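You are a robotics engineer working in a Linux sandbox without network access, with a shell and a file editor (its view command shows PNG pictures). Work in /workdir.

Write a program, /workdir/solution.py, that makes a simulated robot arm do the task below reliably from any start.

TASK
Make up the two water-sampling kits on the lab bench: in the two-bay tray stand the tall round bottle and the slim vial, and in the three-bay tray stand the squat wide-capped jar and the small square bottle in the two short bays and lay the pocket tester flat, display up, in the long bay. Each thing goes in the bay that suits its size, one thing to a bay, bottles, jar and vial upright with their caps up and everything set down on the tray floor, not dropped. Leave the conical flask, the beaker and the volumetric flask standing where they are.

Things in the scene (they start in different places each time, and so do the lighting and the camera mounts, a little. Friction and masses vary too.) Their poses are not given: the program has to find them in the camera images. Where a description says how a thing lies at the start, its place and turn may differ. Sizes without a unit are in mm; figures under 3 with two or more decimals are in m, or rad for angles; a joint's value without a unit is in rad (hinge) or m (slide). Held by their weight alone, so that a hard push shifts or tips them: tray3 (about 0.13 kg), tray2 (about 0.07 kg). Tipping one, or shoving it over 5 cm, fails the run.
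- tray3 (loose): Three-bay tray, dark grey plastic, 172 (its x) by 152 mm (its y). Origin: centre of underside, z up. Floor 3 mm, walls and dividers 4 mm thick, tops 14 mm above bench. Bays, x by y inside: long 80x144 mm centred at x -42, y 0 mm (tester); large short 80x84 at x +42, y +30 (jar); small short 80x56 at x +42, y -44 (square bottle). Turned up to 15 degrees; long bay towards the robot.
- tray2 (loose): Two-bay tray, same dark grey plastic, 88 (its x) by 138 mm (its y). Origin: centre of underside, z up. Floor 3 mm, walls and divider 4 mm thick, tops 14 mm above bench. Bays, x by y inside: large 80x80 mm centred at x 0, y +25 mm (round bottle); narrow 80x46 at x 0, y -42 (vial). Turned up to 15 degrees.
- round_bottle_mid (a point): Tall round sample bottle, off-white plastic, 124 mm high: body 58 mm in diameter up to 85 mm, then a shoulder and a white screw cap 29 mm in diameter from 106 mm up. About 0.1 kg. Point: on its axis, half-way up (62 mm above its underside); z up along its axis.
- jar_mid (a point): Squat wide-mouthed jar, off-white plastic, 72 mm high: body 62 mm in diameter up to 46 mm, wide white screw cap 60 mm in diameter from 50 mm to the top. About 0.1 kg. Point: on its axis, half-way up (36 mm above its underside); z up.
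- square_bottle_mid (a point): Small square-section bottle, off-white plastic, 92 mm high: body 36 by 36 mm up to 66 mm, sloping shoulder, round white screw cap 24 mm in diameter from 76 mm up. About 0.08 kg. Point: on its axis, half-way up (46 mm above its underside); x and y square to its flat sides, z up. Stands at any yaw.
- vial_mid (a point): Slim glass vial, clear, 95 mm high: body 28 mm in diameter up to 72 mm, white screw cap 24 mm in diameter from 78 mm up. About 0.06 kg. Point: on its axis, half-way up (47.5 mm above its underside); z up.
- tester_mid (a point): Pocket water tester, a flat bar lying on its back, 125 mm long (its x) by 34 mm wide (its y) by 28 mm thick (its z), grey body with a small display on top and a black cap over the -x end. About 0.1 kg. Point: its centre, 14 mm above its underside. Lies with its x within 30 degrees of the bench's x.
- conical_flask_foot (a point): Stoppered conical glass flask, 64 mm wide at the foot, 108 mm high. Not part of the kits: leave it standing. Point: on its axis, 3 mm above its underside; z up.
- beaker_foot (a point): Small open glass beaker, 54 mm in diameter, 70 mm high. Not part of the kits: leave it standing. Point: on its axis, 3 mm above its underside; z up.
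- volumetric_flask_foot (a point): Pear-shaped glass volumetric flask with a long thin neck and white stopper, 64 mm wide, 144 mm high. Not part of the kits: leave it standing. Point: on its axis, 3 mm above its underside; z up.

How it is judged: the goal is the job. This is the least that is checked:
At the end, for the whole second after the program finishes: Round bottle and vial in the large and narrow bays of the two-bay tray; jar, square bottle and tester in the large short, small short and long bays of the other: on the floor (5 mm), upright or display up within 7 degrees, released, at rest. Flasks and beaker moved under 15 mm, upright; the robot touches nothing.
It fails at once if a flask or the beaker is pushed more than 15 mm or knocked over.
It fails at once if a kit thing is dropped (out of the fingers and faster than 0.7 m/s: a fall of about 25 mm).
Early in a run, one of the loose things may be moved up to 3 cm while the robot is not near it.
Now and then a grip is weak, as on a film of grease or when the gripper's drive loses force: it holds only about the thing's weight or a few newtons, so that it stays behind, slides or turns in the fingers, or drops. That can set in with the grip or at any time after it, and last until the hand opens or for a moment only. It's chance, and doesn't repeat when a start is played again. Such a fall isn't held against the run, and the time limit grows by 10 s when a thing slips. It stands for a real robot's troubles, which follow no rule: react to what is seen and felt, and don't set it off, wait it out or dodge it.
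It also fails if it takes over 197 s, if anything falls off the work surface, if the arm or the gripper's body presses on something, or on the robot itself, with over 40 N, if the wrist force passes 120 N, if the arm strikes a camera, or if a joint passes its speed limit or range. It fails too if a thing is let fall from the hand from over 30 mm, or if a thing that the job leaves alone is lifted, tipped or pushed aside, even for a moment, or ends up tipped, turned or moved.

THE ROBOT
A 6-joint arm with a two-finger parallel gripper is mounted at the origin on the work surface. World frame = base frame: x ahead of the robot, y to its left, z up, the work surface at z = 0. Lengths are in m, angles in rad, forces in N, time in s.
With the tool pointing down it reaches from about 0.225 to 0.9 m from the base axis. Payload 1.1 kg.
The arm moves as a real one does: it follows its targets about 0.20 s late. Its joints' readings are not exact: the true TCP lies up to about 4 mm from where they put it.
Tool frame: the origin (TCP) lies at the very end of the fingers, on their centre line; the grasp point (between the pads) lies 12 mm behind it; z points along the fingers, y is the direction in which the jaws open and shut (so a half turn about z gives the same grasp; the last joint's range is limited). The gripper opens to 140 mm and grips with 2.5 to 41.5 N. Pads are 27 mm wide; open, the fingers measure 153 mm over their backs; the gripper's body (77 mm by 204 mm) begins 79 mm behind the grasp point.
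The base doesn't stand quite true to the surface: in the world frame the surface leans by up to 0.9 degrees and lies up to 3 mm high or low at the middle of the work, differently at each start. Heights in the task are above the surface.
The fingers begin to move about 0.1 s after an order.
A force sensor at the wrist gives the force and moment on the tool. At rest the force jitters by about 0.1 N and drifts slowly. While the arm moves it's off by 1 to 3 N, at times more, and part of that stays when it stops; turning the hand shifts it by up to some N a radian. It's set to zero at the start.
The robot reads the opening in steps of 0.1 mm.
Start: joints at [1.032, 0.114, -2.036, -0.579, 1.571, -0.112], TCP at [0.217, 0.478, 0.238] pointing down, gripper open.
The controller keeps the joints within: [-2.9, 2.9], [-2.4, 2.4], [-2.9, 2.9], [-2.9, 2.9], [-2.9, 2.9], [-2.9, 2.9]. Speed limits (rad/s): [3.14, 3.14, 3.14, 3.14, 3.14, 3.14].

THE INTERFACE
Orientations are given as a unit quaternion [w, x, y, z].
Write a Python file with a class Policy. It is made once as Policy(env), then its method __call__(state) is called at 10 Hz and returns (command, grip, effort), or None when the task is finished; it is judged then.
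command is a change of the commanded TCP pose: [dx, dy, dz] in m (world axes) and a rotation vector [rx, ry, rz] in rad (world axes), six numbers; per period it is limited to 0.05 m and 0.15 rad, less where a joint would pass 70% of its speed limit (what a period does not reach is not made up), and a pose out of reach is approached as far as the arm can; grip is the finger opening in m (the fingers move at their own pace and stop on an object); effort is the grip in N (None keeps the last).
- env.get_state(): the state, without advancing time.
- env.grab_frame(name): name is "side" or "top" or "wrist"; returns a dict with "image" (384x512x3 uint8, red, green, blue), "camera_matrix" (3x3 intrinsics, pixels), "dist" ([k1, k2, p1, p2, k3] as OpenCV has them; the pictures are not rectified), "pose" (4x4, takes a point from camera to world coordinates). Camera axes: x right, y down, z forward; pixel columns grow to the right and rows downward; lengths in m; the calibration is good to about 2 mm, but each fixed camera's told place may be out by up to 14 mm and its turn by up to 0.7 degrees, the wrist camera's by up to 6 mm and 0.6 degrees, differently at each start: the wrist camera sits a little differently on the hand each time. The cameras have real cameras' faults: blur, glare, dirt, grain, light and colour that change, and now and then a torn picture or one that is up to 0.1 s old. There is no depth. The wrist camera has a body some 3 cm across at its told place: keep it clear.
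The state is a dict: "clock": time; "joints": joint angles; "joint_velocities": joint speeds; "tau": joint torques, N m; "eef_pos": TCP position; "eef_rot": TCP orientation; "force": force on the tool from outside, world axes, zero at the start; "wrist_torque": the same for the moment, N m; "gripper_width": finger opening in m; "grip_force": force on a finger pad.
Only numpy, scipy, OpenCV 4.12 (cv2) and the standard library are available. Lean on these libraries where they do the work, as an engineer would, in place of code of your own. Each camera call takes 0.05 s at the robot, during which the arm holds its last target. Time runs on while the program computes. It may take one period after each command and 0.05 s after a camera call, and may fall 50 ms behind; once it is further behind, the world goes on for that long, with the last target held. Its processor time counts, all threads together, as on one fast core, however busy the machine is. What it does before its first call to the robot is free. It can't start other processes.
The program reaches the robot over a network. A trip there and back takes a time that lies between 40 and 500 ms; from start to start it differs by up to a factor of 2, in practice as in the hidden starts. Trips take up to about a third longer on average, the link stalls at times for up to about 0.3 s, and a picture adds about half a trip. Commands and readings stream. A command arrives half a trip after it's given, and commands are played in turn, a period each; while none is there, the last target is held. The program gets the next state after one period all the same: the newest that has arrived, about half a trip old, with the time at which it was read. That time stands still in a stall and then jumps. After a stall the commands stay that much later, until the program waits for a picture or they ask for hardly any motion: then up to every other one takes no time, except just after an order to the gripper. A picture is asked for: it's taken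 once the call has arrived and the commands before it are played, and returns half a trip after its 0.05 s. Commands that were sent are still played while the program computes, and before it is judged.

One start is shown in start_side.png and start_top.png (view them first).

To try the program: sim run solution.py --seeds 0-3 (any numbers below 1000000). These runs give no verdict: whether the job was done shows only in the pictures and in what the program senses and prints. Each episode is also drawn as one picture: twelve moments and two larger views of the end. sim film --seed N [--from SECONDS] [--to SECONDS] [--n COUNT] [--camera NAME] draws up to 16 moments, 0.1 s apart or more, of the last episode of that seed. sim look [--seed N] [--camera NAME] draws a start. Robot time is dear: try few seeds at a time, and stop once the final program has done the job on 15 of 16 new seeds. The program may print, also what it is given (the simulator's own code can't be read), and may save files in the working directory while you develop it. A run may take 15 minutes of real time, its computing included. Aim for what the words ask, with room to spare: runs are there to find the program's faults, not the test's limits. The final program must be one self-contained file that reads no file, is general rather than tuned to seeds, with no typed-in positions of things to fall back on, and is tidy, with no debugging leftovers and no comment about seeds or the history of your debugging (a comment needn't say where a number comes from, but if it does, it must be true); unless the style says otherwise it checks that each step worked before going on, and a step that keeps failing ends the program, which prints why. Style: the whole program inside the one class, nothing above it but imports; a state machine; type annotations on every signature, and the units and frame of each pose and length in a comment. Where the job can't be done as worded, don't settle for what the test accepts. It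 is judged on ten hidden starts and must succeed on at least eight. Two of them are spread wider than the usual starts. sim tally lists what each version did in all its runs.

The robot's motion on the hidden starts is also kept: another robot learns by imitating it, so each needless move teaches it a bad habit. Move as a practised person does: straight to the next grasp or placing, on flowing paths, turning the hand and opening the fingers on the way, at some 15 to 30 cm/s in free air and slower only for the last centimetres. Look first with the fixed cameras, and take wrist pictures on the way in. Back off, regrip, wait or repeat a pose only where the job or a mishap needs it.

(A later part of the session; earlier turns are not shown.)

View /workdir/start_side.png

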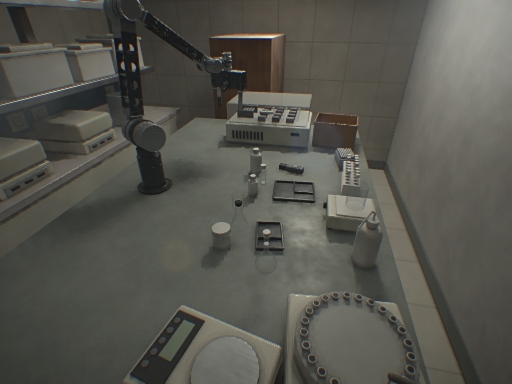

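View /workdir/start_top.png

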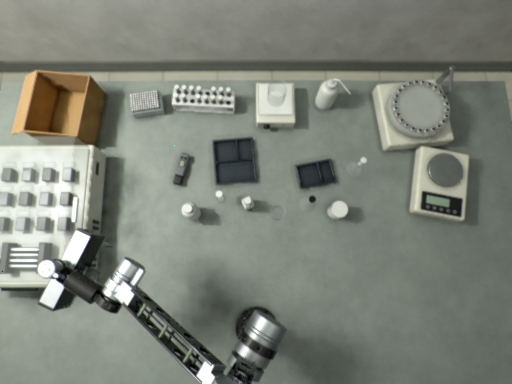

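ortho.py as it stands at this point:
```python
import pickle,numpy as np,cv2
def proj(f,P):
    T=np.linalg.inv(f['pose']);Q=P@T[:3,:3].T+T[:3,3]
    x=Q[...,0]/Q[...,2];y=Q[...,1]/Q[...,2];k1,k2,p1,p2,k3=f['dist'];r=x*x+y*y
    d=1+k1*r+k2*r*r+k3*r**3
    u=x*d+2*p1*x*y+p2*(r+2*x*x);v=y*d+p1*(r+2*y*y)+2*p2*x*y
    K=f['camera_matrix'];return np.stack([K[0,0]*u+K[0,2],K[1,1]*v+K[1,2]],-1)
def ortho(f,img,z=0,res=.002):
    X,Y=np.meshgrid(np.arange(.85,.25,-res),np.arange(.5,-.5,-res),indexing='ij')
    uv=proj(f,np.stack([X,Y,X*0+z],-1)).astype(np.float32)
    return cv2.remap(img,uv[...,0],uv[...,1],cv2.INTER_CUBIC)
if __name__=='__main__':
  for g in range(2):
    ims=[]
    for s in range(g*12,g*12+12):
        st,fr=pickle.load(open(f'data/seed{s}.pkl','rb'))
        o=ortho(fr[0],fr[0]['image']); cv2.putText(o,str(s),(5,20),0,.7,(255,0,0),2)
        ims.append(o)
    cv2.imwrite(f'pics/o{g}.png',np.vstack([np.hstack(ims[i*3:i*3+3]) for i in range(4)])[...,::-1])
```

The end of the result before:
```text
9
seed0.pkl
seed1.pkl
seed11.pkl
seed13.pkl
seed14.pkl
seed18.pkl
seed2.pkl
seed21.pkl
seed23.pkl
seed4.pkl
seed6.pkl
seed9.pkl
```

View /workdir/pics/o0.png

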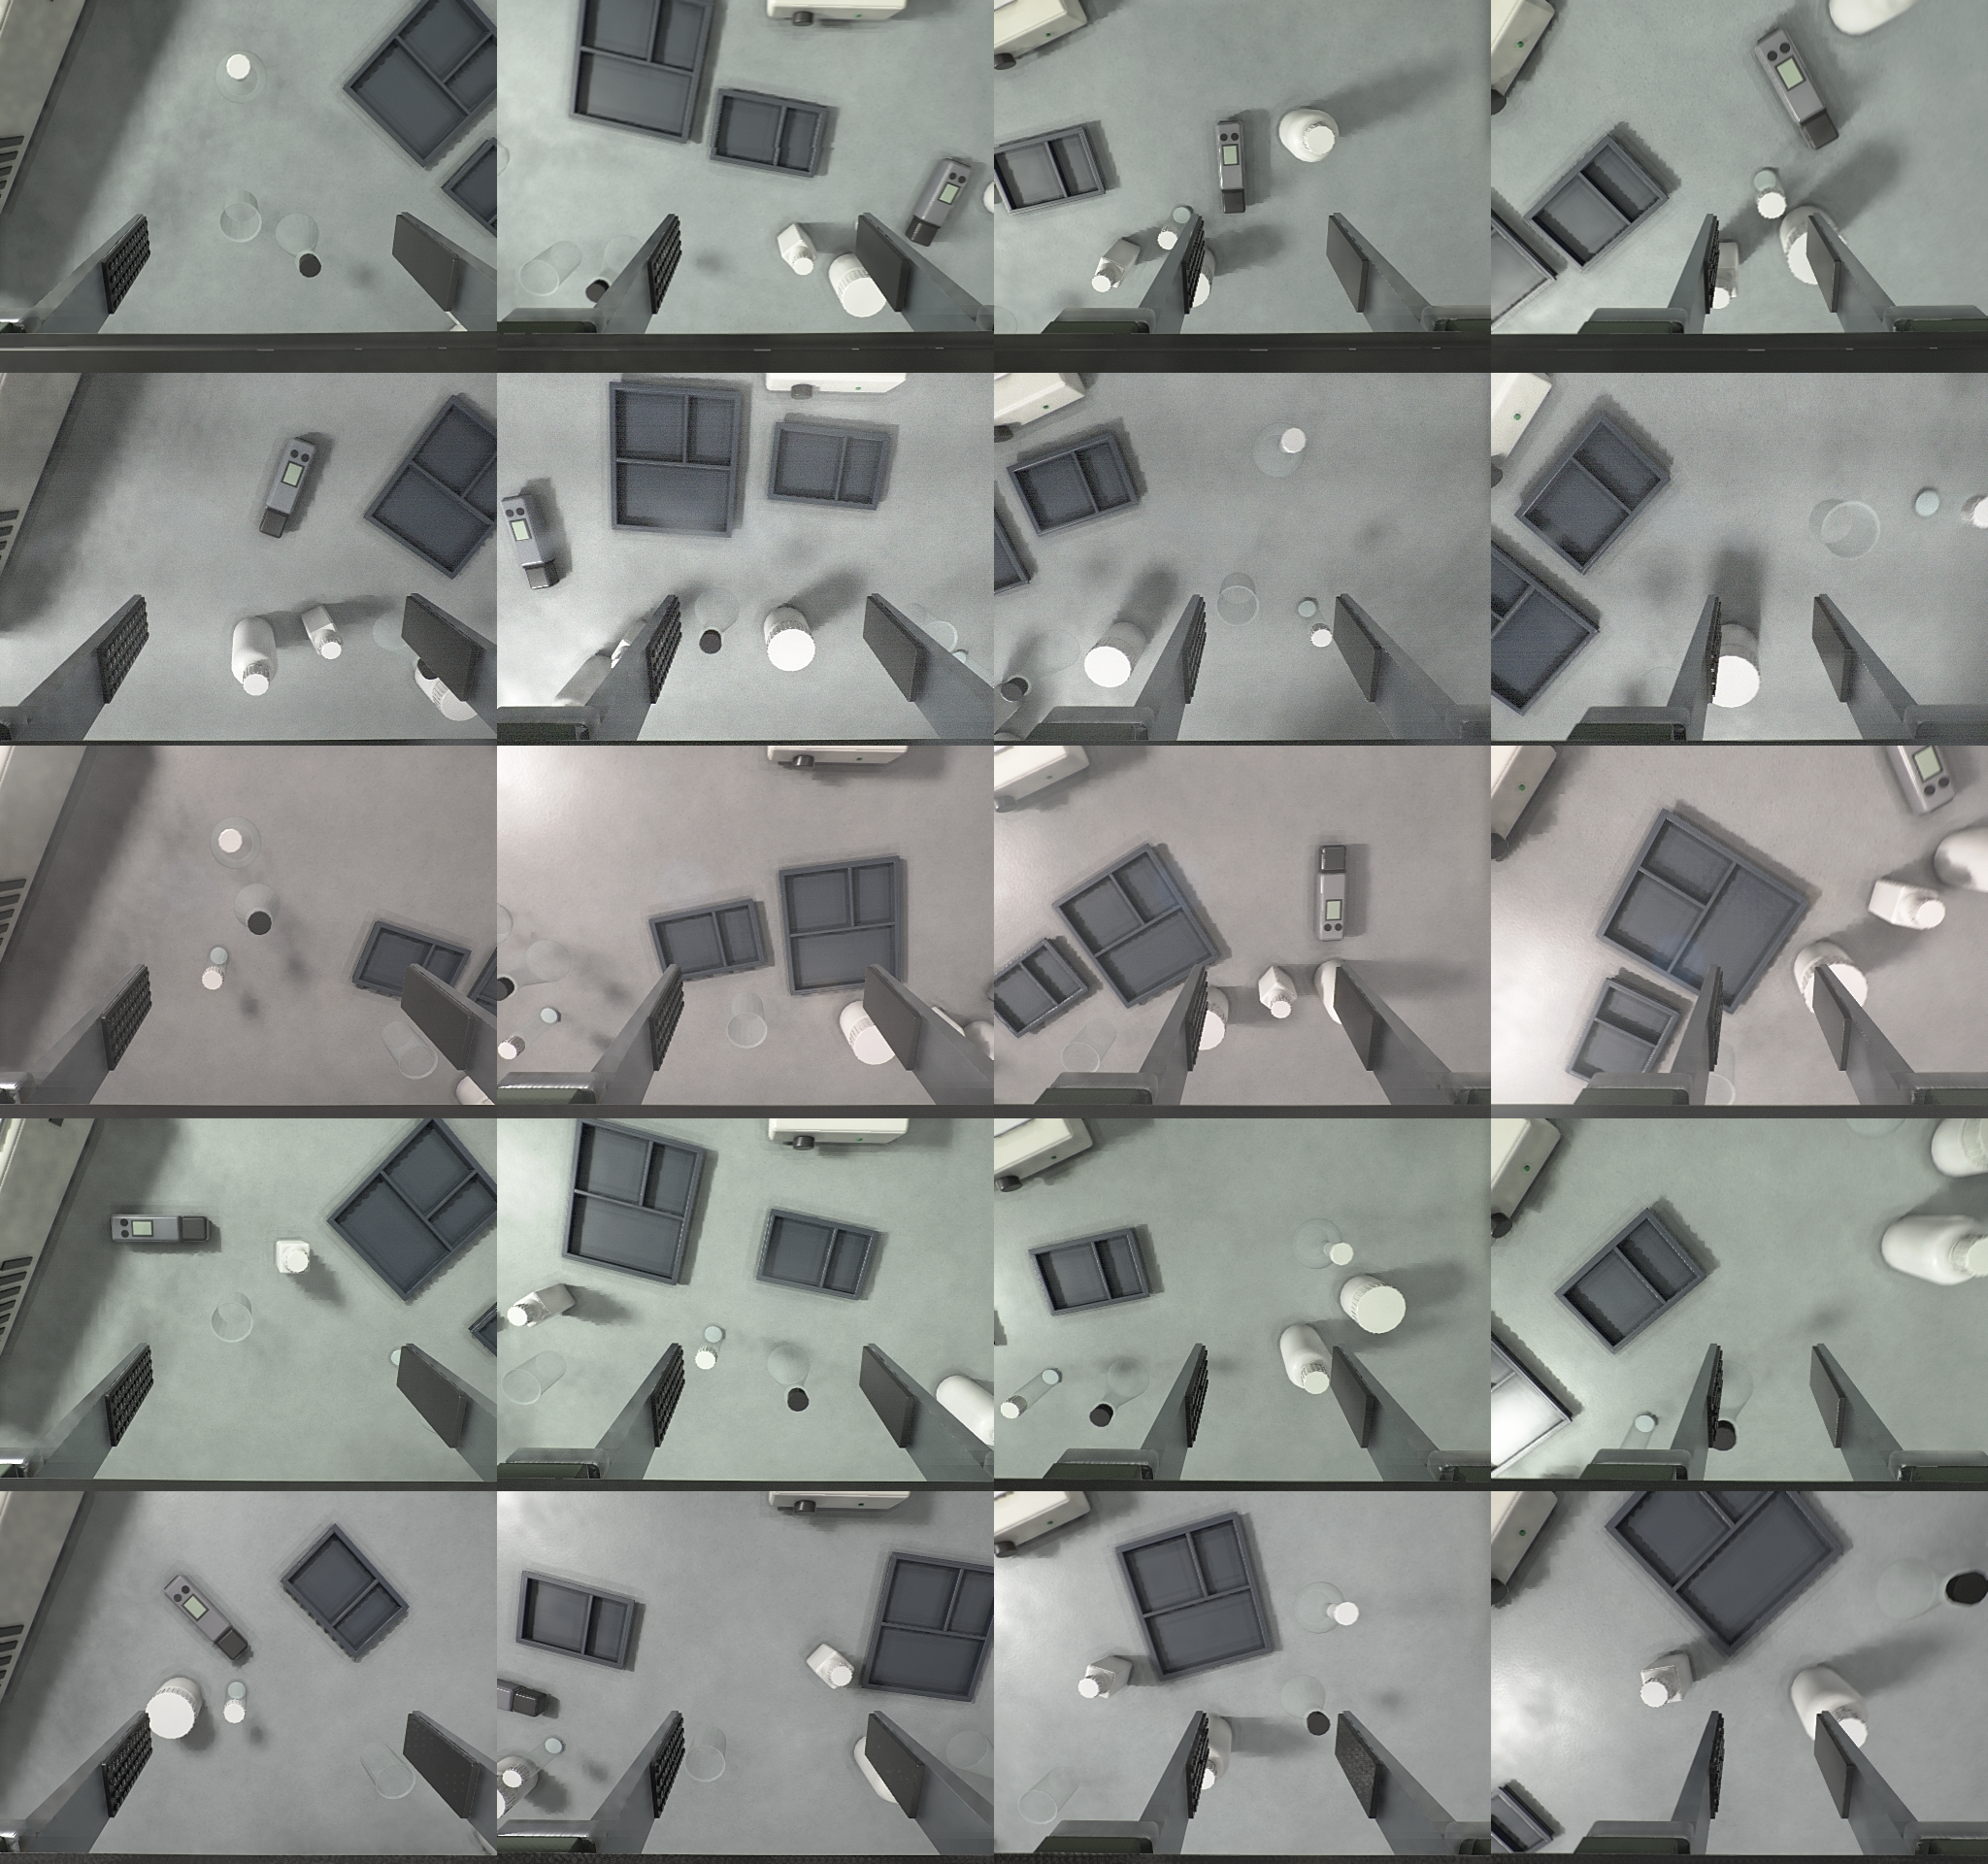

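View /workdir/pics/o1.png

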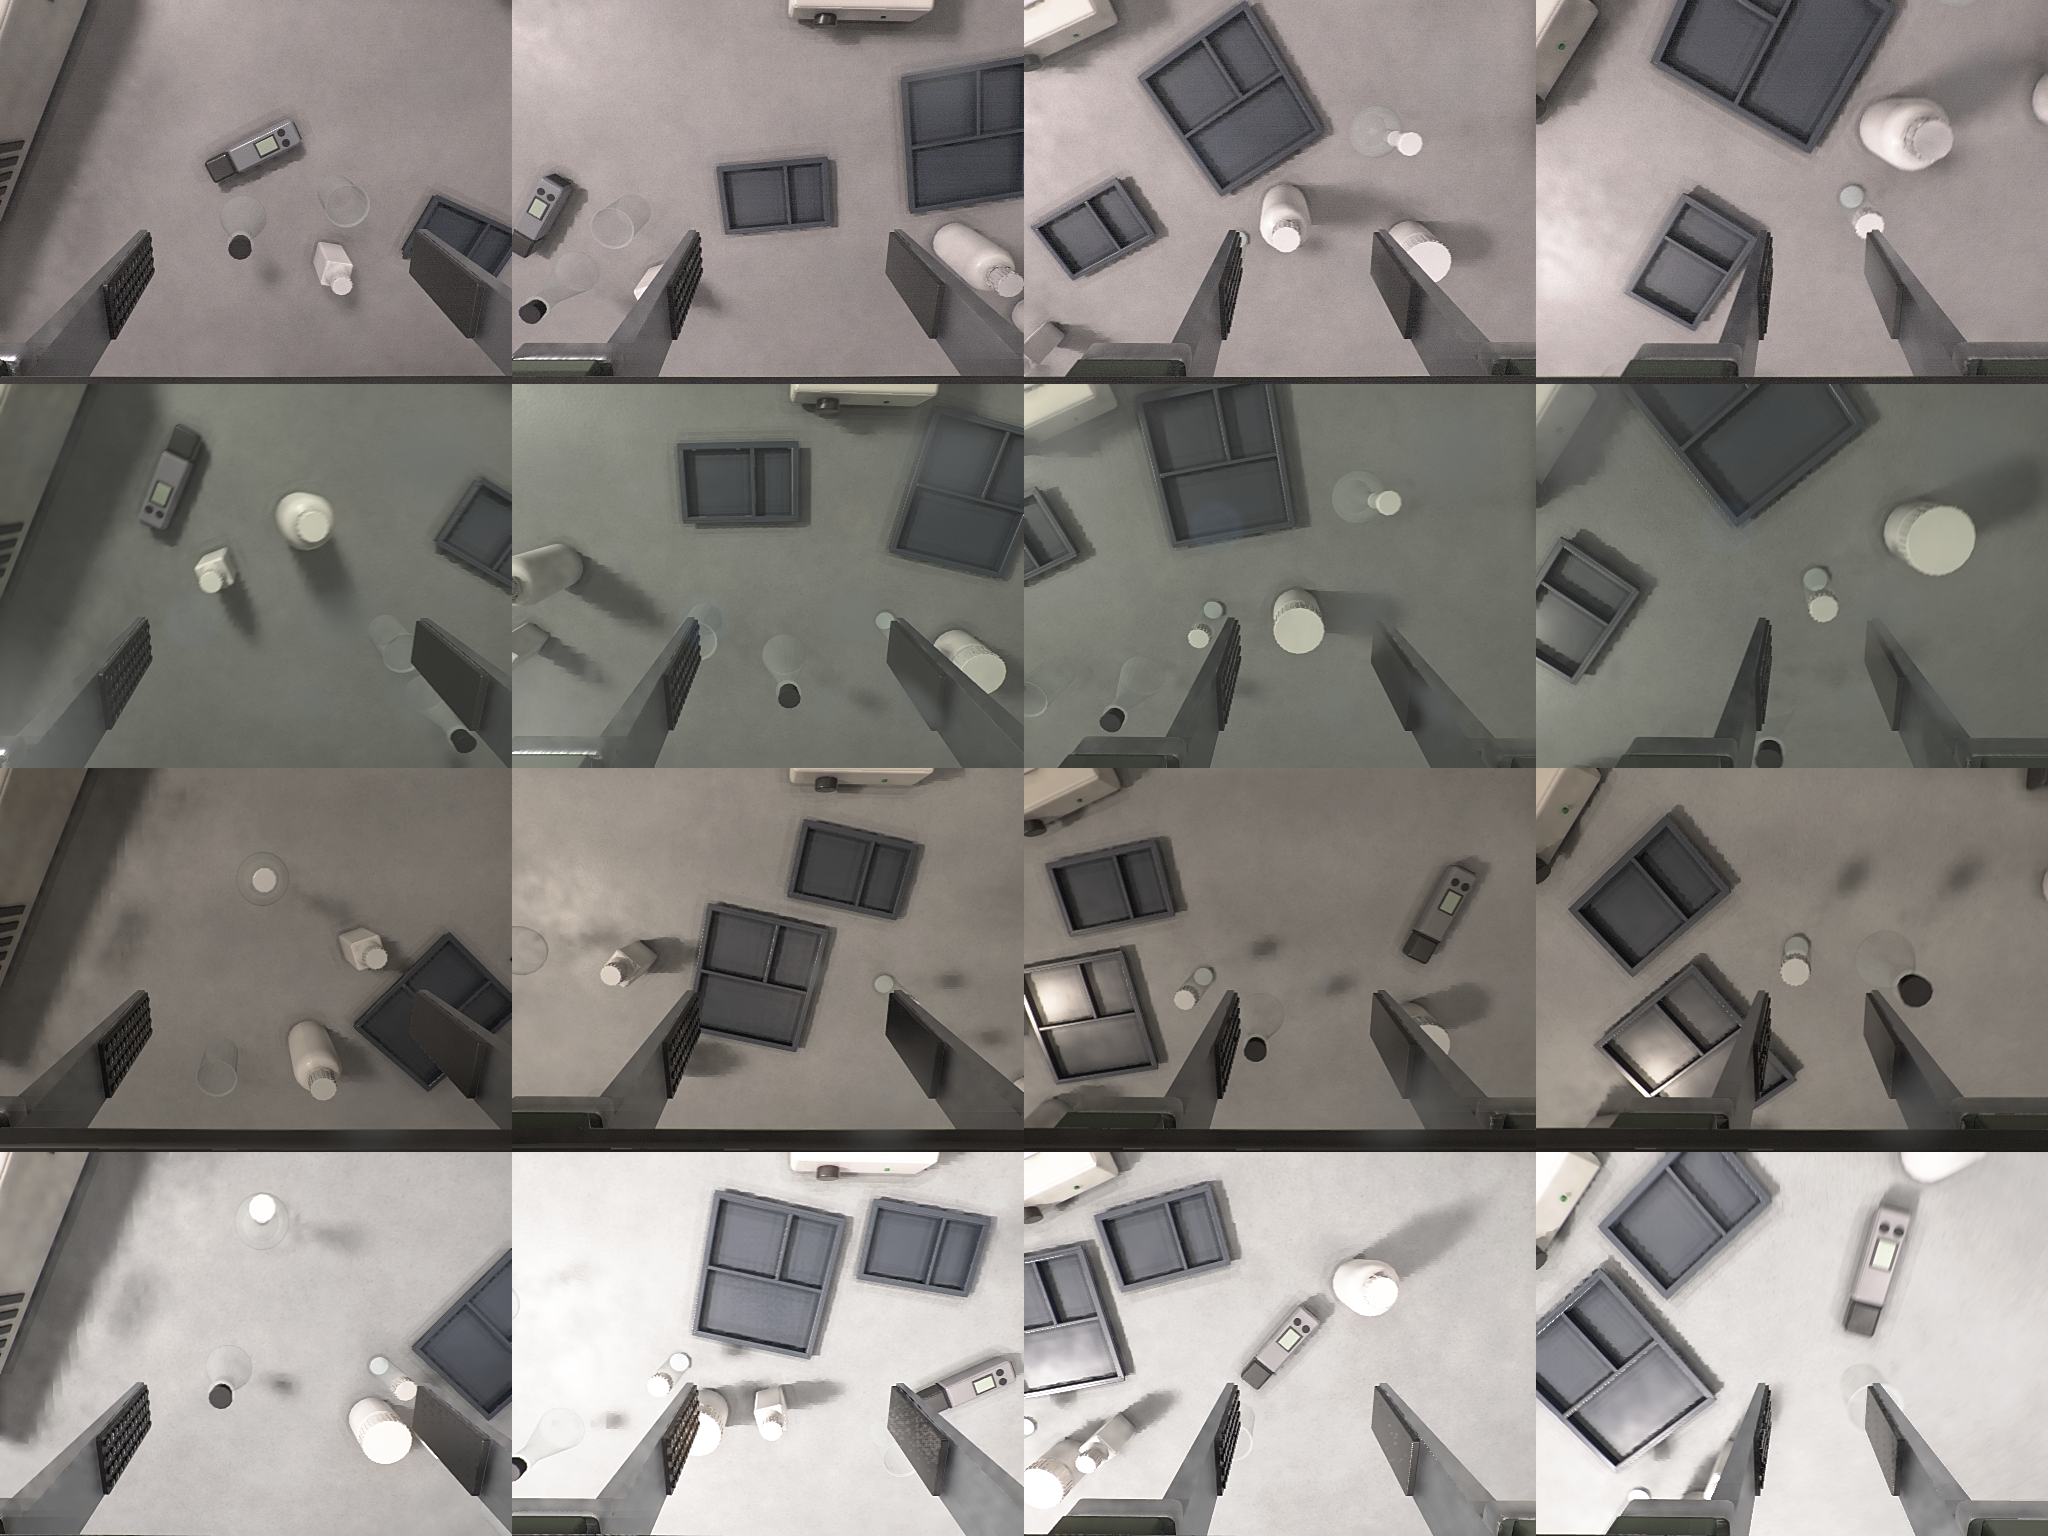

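```bash
cd /workdir; python3 - <<'E'
import pickle,numpy as np,cv2
def L(s,i): return pickle.load(open(f'd2/seed{s}.pkl','rb'))[1][i]['image']
def C(s,i,x,y,w=100,h=100,k=4.8): return cv2.resize(L(s,i)[y:y+h,x:x+w],None,fx=k,fy=k,interpolation=cv2.INTER_CUBIC)
a=[C(4,8,260,20,140,140,480/140),C(9,8,380,110),C(14,8,315,85),C(18,8,340,105),
   C(2,8,410,170),C(6,8,320,110),C(21,8,310,150),C(14,7,315,80),
   C(11,5,265,95),C(14,5,290,220),C(6,8,0,40,180,180,480/180),C(1,6,0,180)]
cv2.imwrite('pics/o0.png',np.vstack([np.hstack(a[i*4:i*4+4]) for i in range(3)])[...,::-1])
a=[cv2.resize(L(s,i)[200:],None,fx=3.5,fy=3.5,interpolation=cv2.INTER_CUBIC) for s,i in [(4,4),(14,7),(0,4)]]
cv2.imwrite('pics/o1.png',np.vstack(a)[...,::-1])
E
```

View /workdir/pics/o0.png

View /workdir/pics/o1.png

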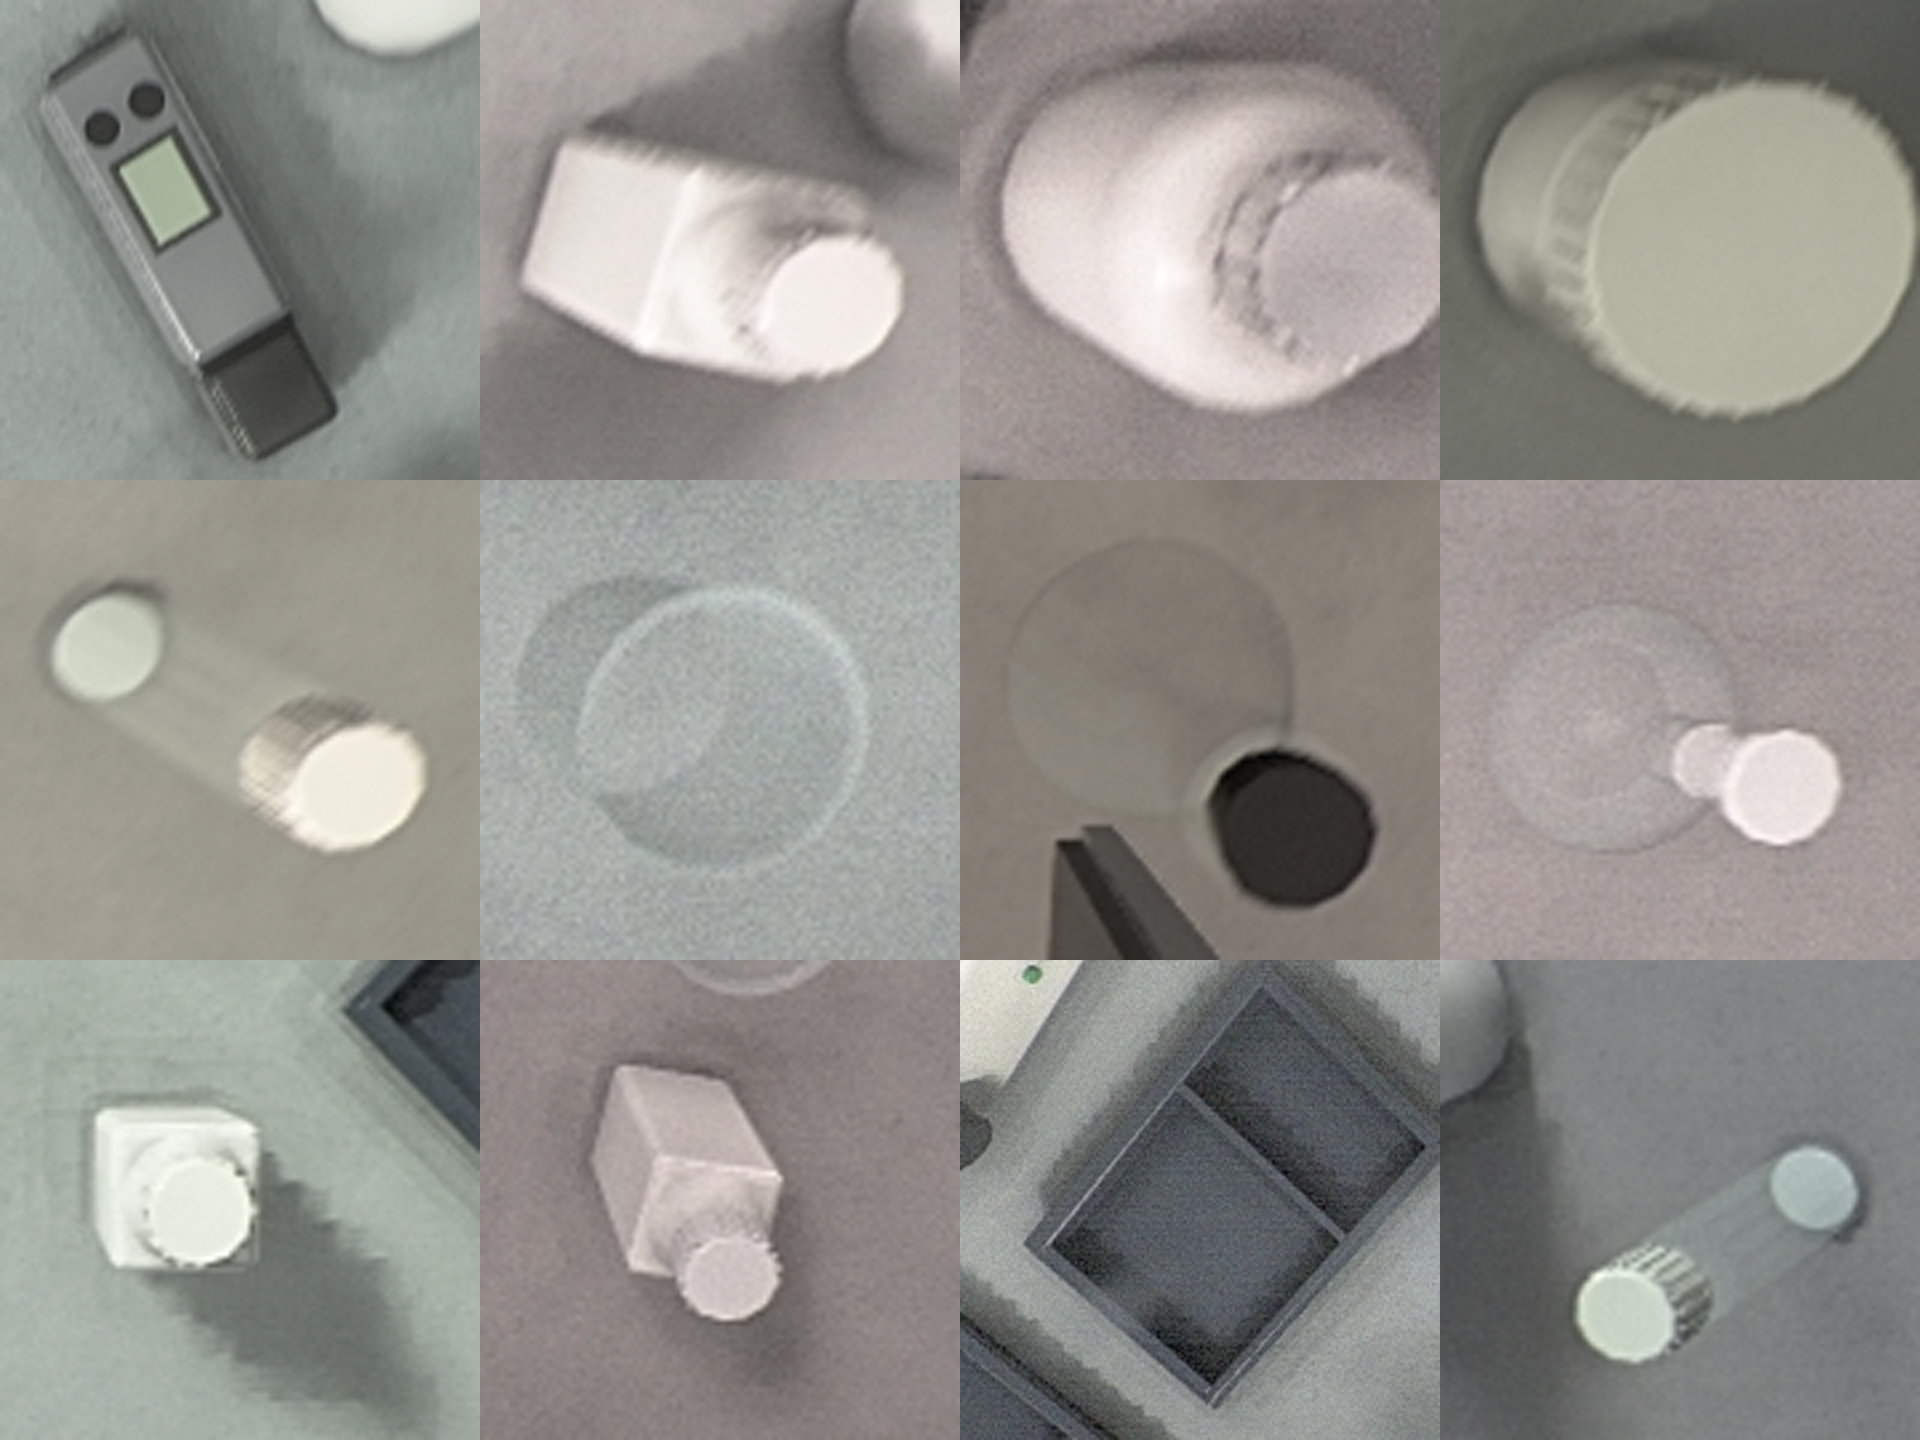

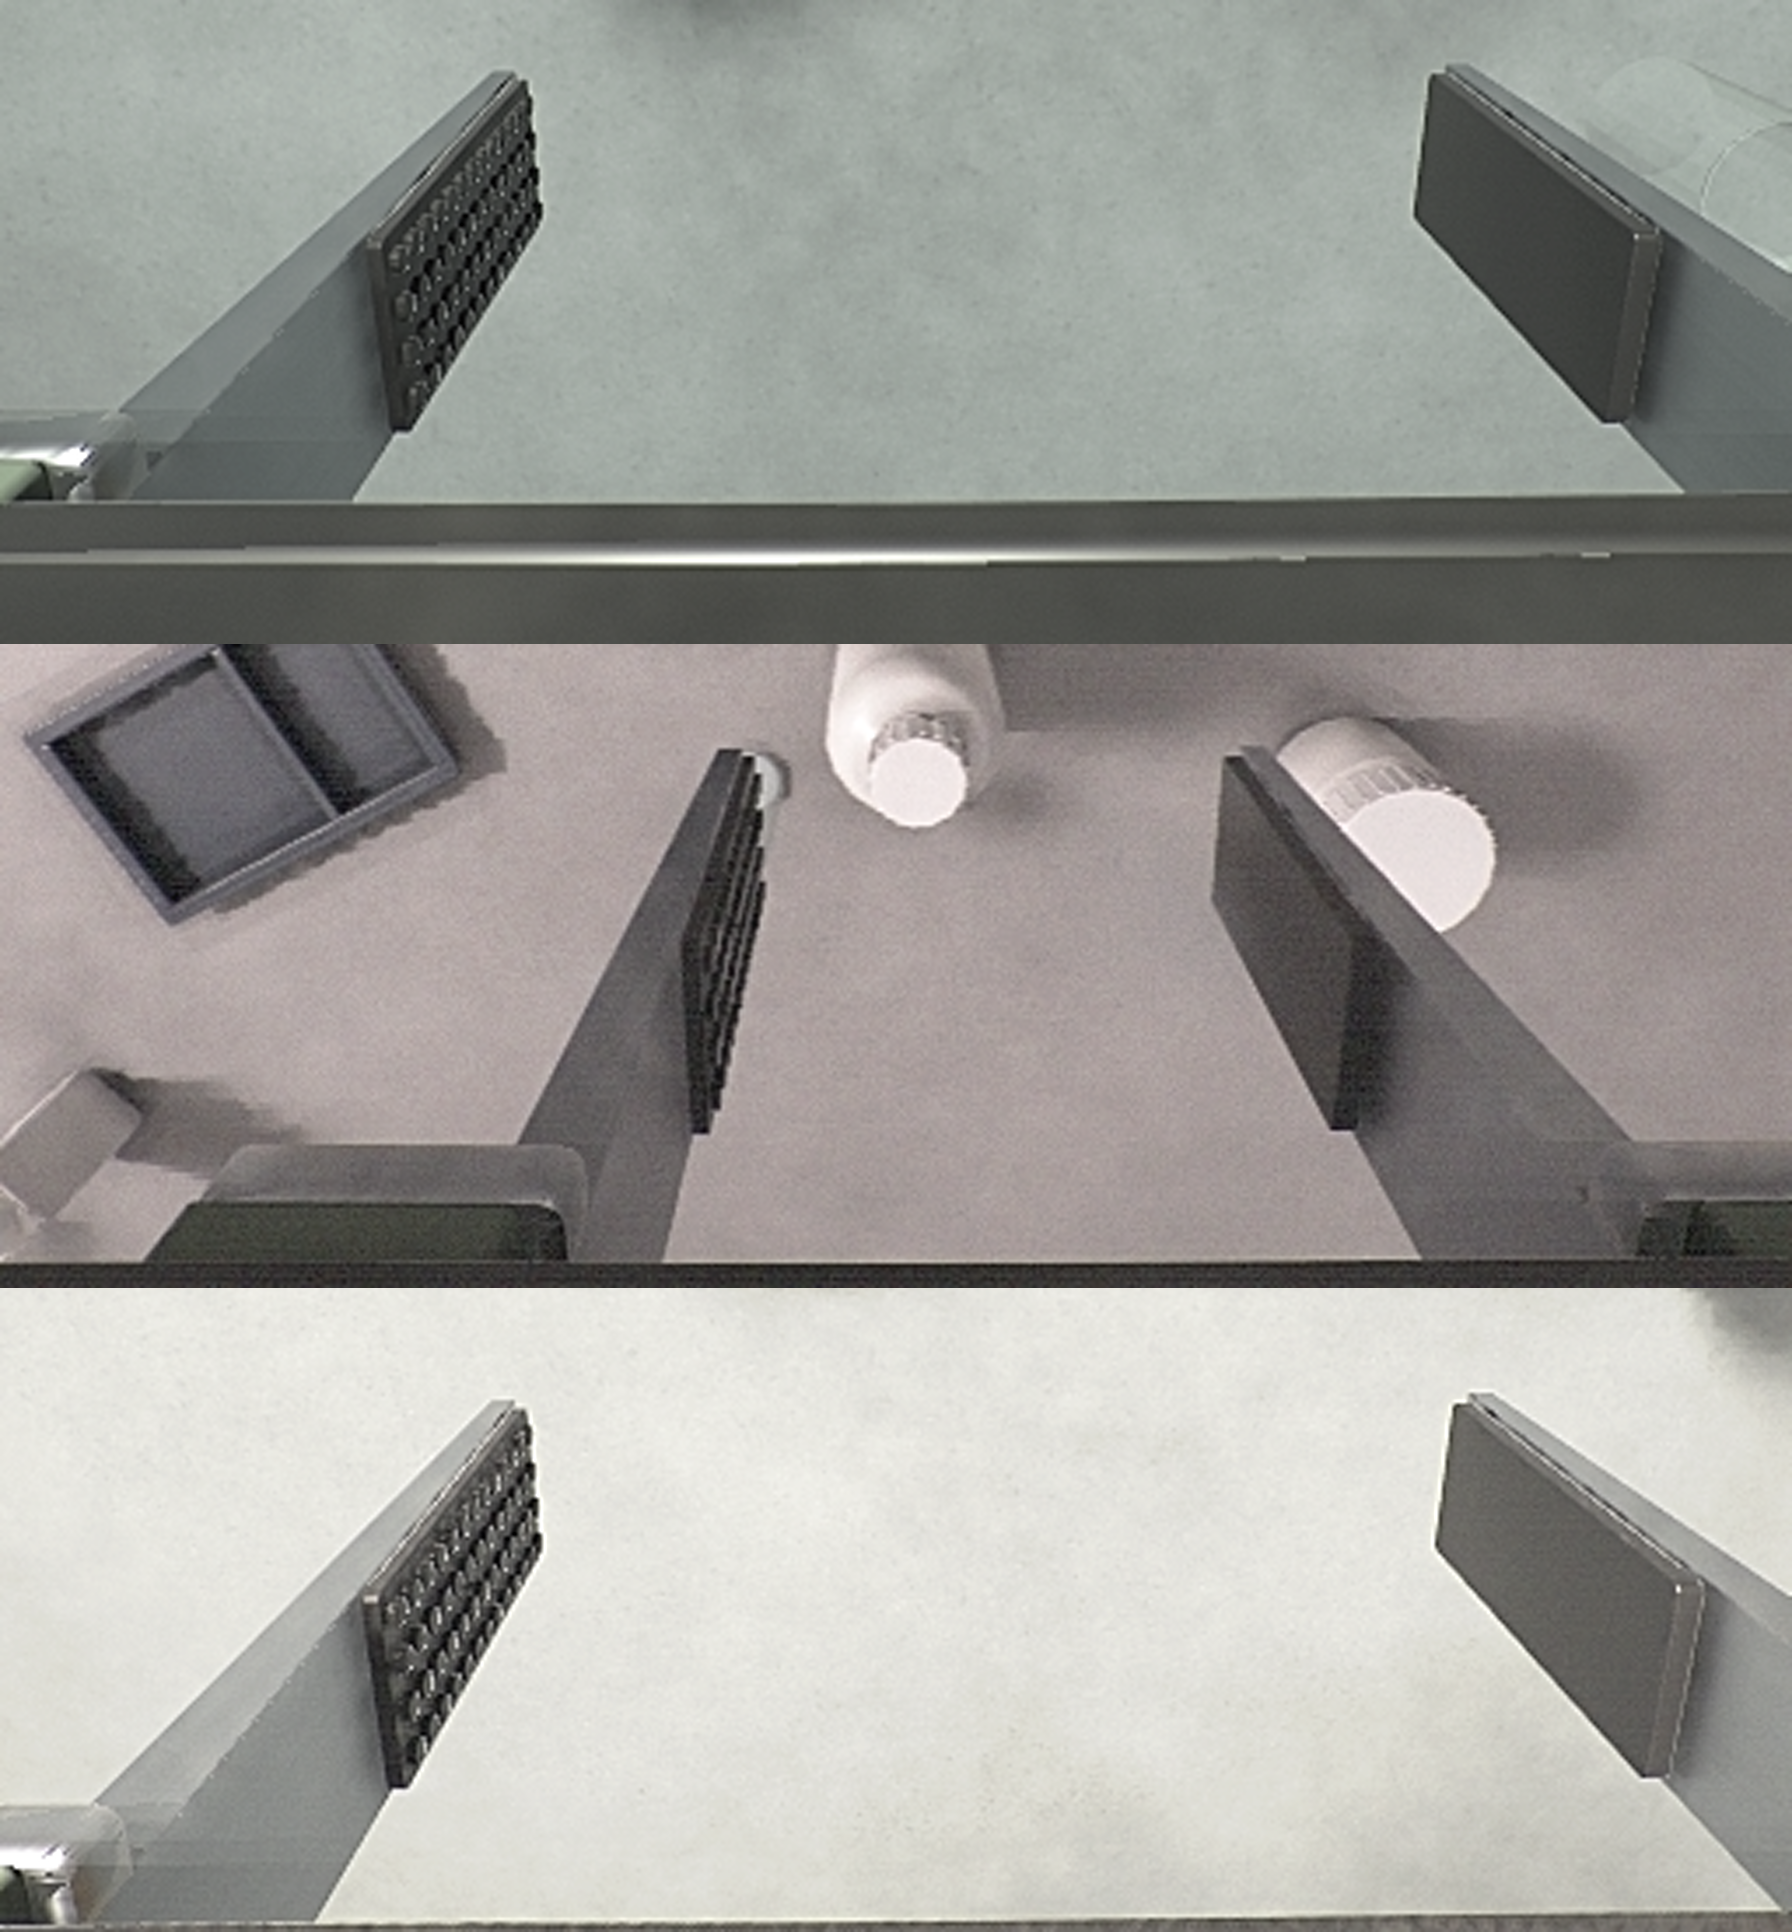

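```bash
cd /workdir; cat > rect.py <<'E'
import pickle,numpy as np,cv2
from ortho import proj
def F(s,i): return pickle.load(open(f'd2/seed{s}.pkl','rb'))[1][i]
def back(f,uv,z):
    n=cv2.undistortPoints(np.array([[uv]],float),f['camera_matrix'],f['dist'])[0,0]
    d=f['pose'][:3,:3]@np.r_[n,1];c=f['pose'][:3,3];return c+d*(z-c[2])/d[2]
def R(f,c,yaw,half,n=800):
    a=np.linspace(-half,half,n);X,Y=np.meshgrid(a,-a)
    P=np.stack([c[0]+X*np.cos(yaw)-Y*np.sin(yaw),c[1]+X*np.sin(yaw)+Y*np.cos(yaw),X*0+c[2]],-1)
    uv=proj(f,P).astype(np.float32);o=cv2.remap(f['image'],uv[...,0],uv[...,1],cv2.INTER_CUBIC)
    for t in np.arange(-.1,.101,.01):
        k=int((t+half)/2/half*n); cv2.line(o,(k,0),(k,12),(255,0,0));cv2.line(o,(0,k),(12,k),(255,0,0))
    return o
def two(f,a,b,z,half):
    A=back(f,a,z);B=back(f,b,z);print(np.linalg.norm(A-B),A,B,f['pose'][:3,3]);return R(f,(A+B)/2,np.arctan2(*(B-A)[1::-1]),half)
if __name__=='__main__':
  ims=[two(F(4,8),(342,144),(284,40),.028,.1),two(F(1,8),(298,187),(160,73),.014,.1),two(F(18,6),(232,140),(232,58),.014,.1),two(F(9,7),(346,102),(346,198),.028,.1)]
  cv2.imwrite('pics/o0.png',np.vstack([np.hstack(ims[:2]),np.hstack(ims[2:])])[...,::-1])
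E
python3 rect.py
```

View /workdir/pics/o0.png

```text
0.1115528876645801 [ 0.46892878 -0.22520887  0.028     ] [ 0.57446709 -0.26134352  0.028     ] [ 0.56034486 -0.20459818  0.36651133]
0.17892717145655923 [ 0.47018871 -0.16346584  0.014     ] [ 0.64911003 -0.16491293  0.014     ] [ 0.56036445 -0.20469189  0.36652347]
0.09807333337287646 [0.60748496 0.04753096 0.014     ] [0.70554982 0.04624185 0.014     ] [0.65650704 0.01638195 0.45363992]
0.11994732789496305 [ 0.55423758 -0.39196422  0.028     ] [ 0.44079599 -0.352998    0.028     ] [ 0.59731528 -0.29413772  0.45415814]
```

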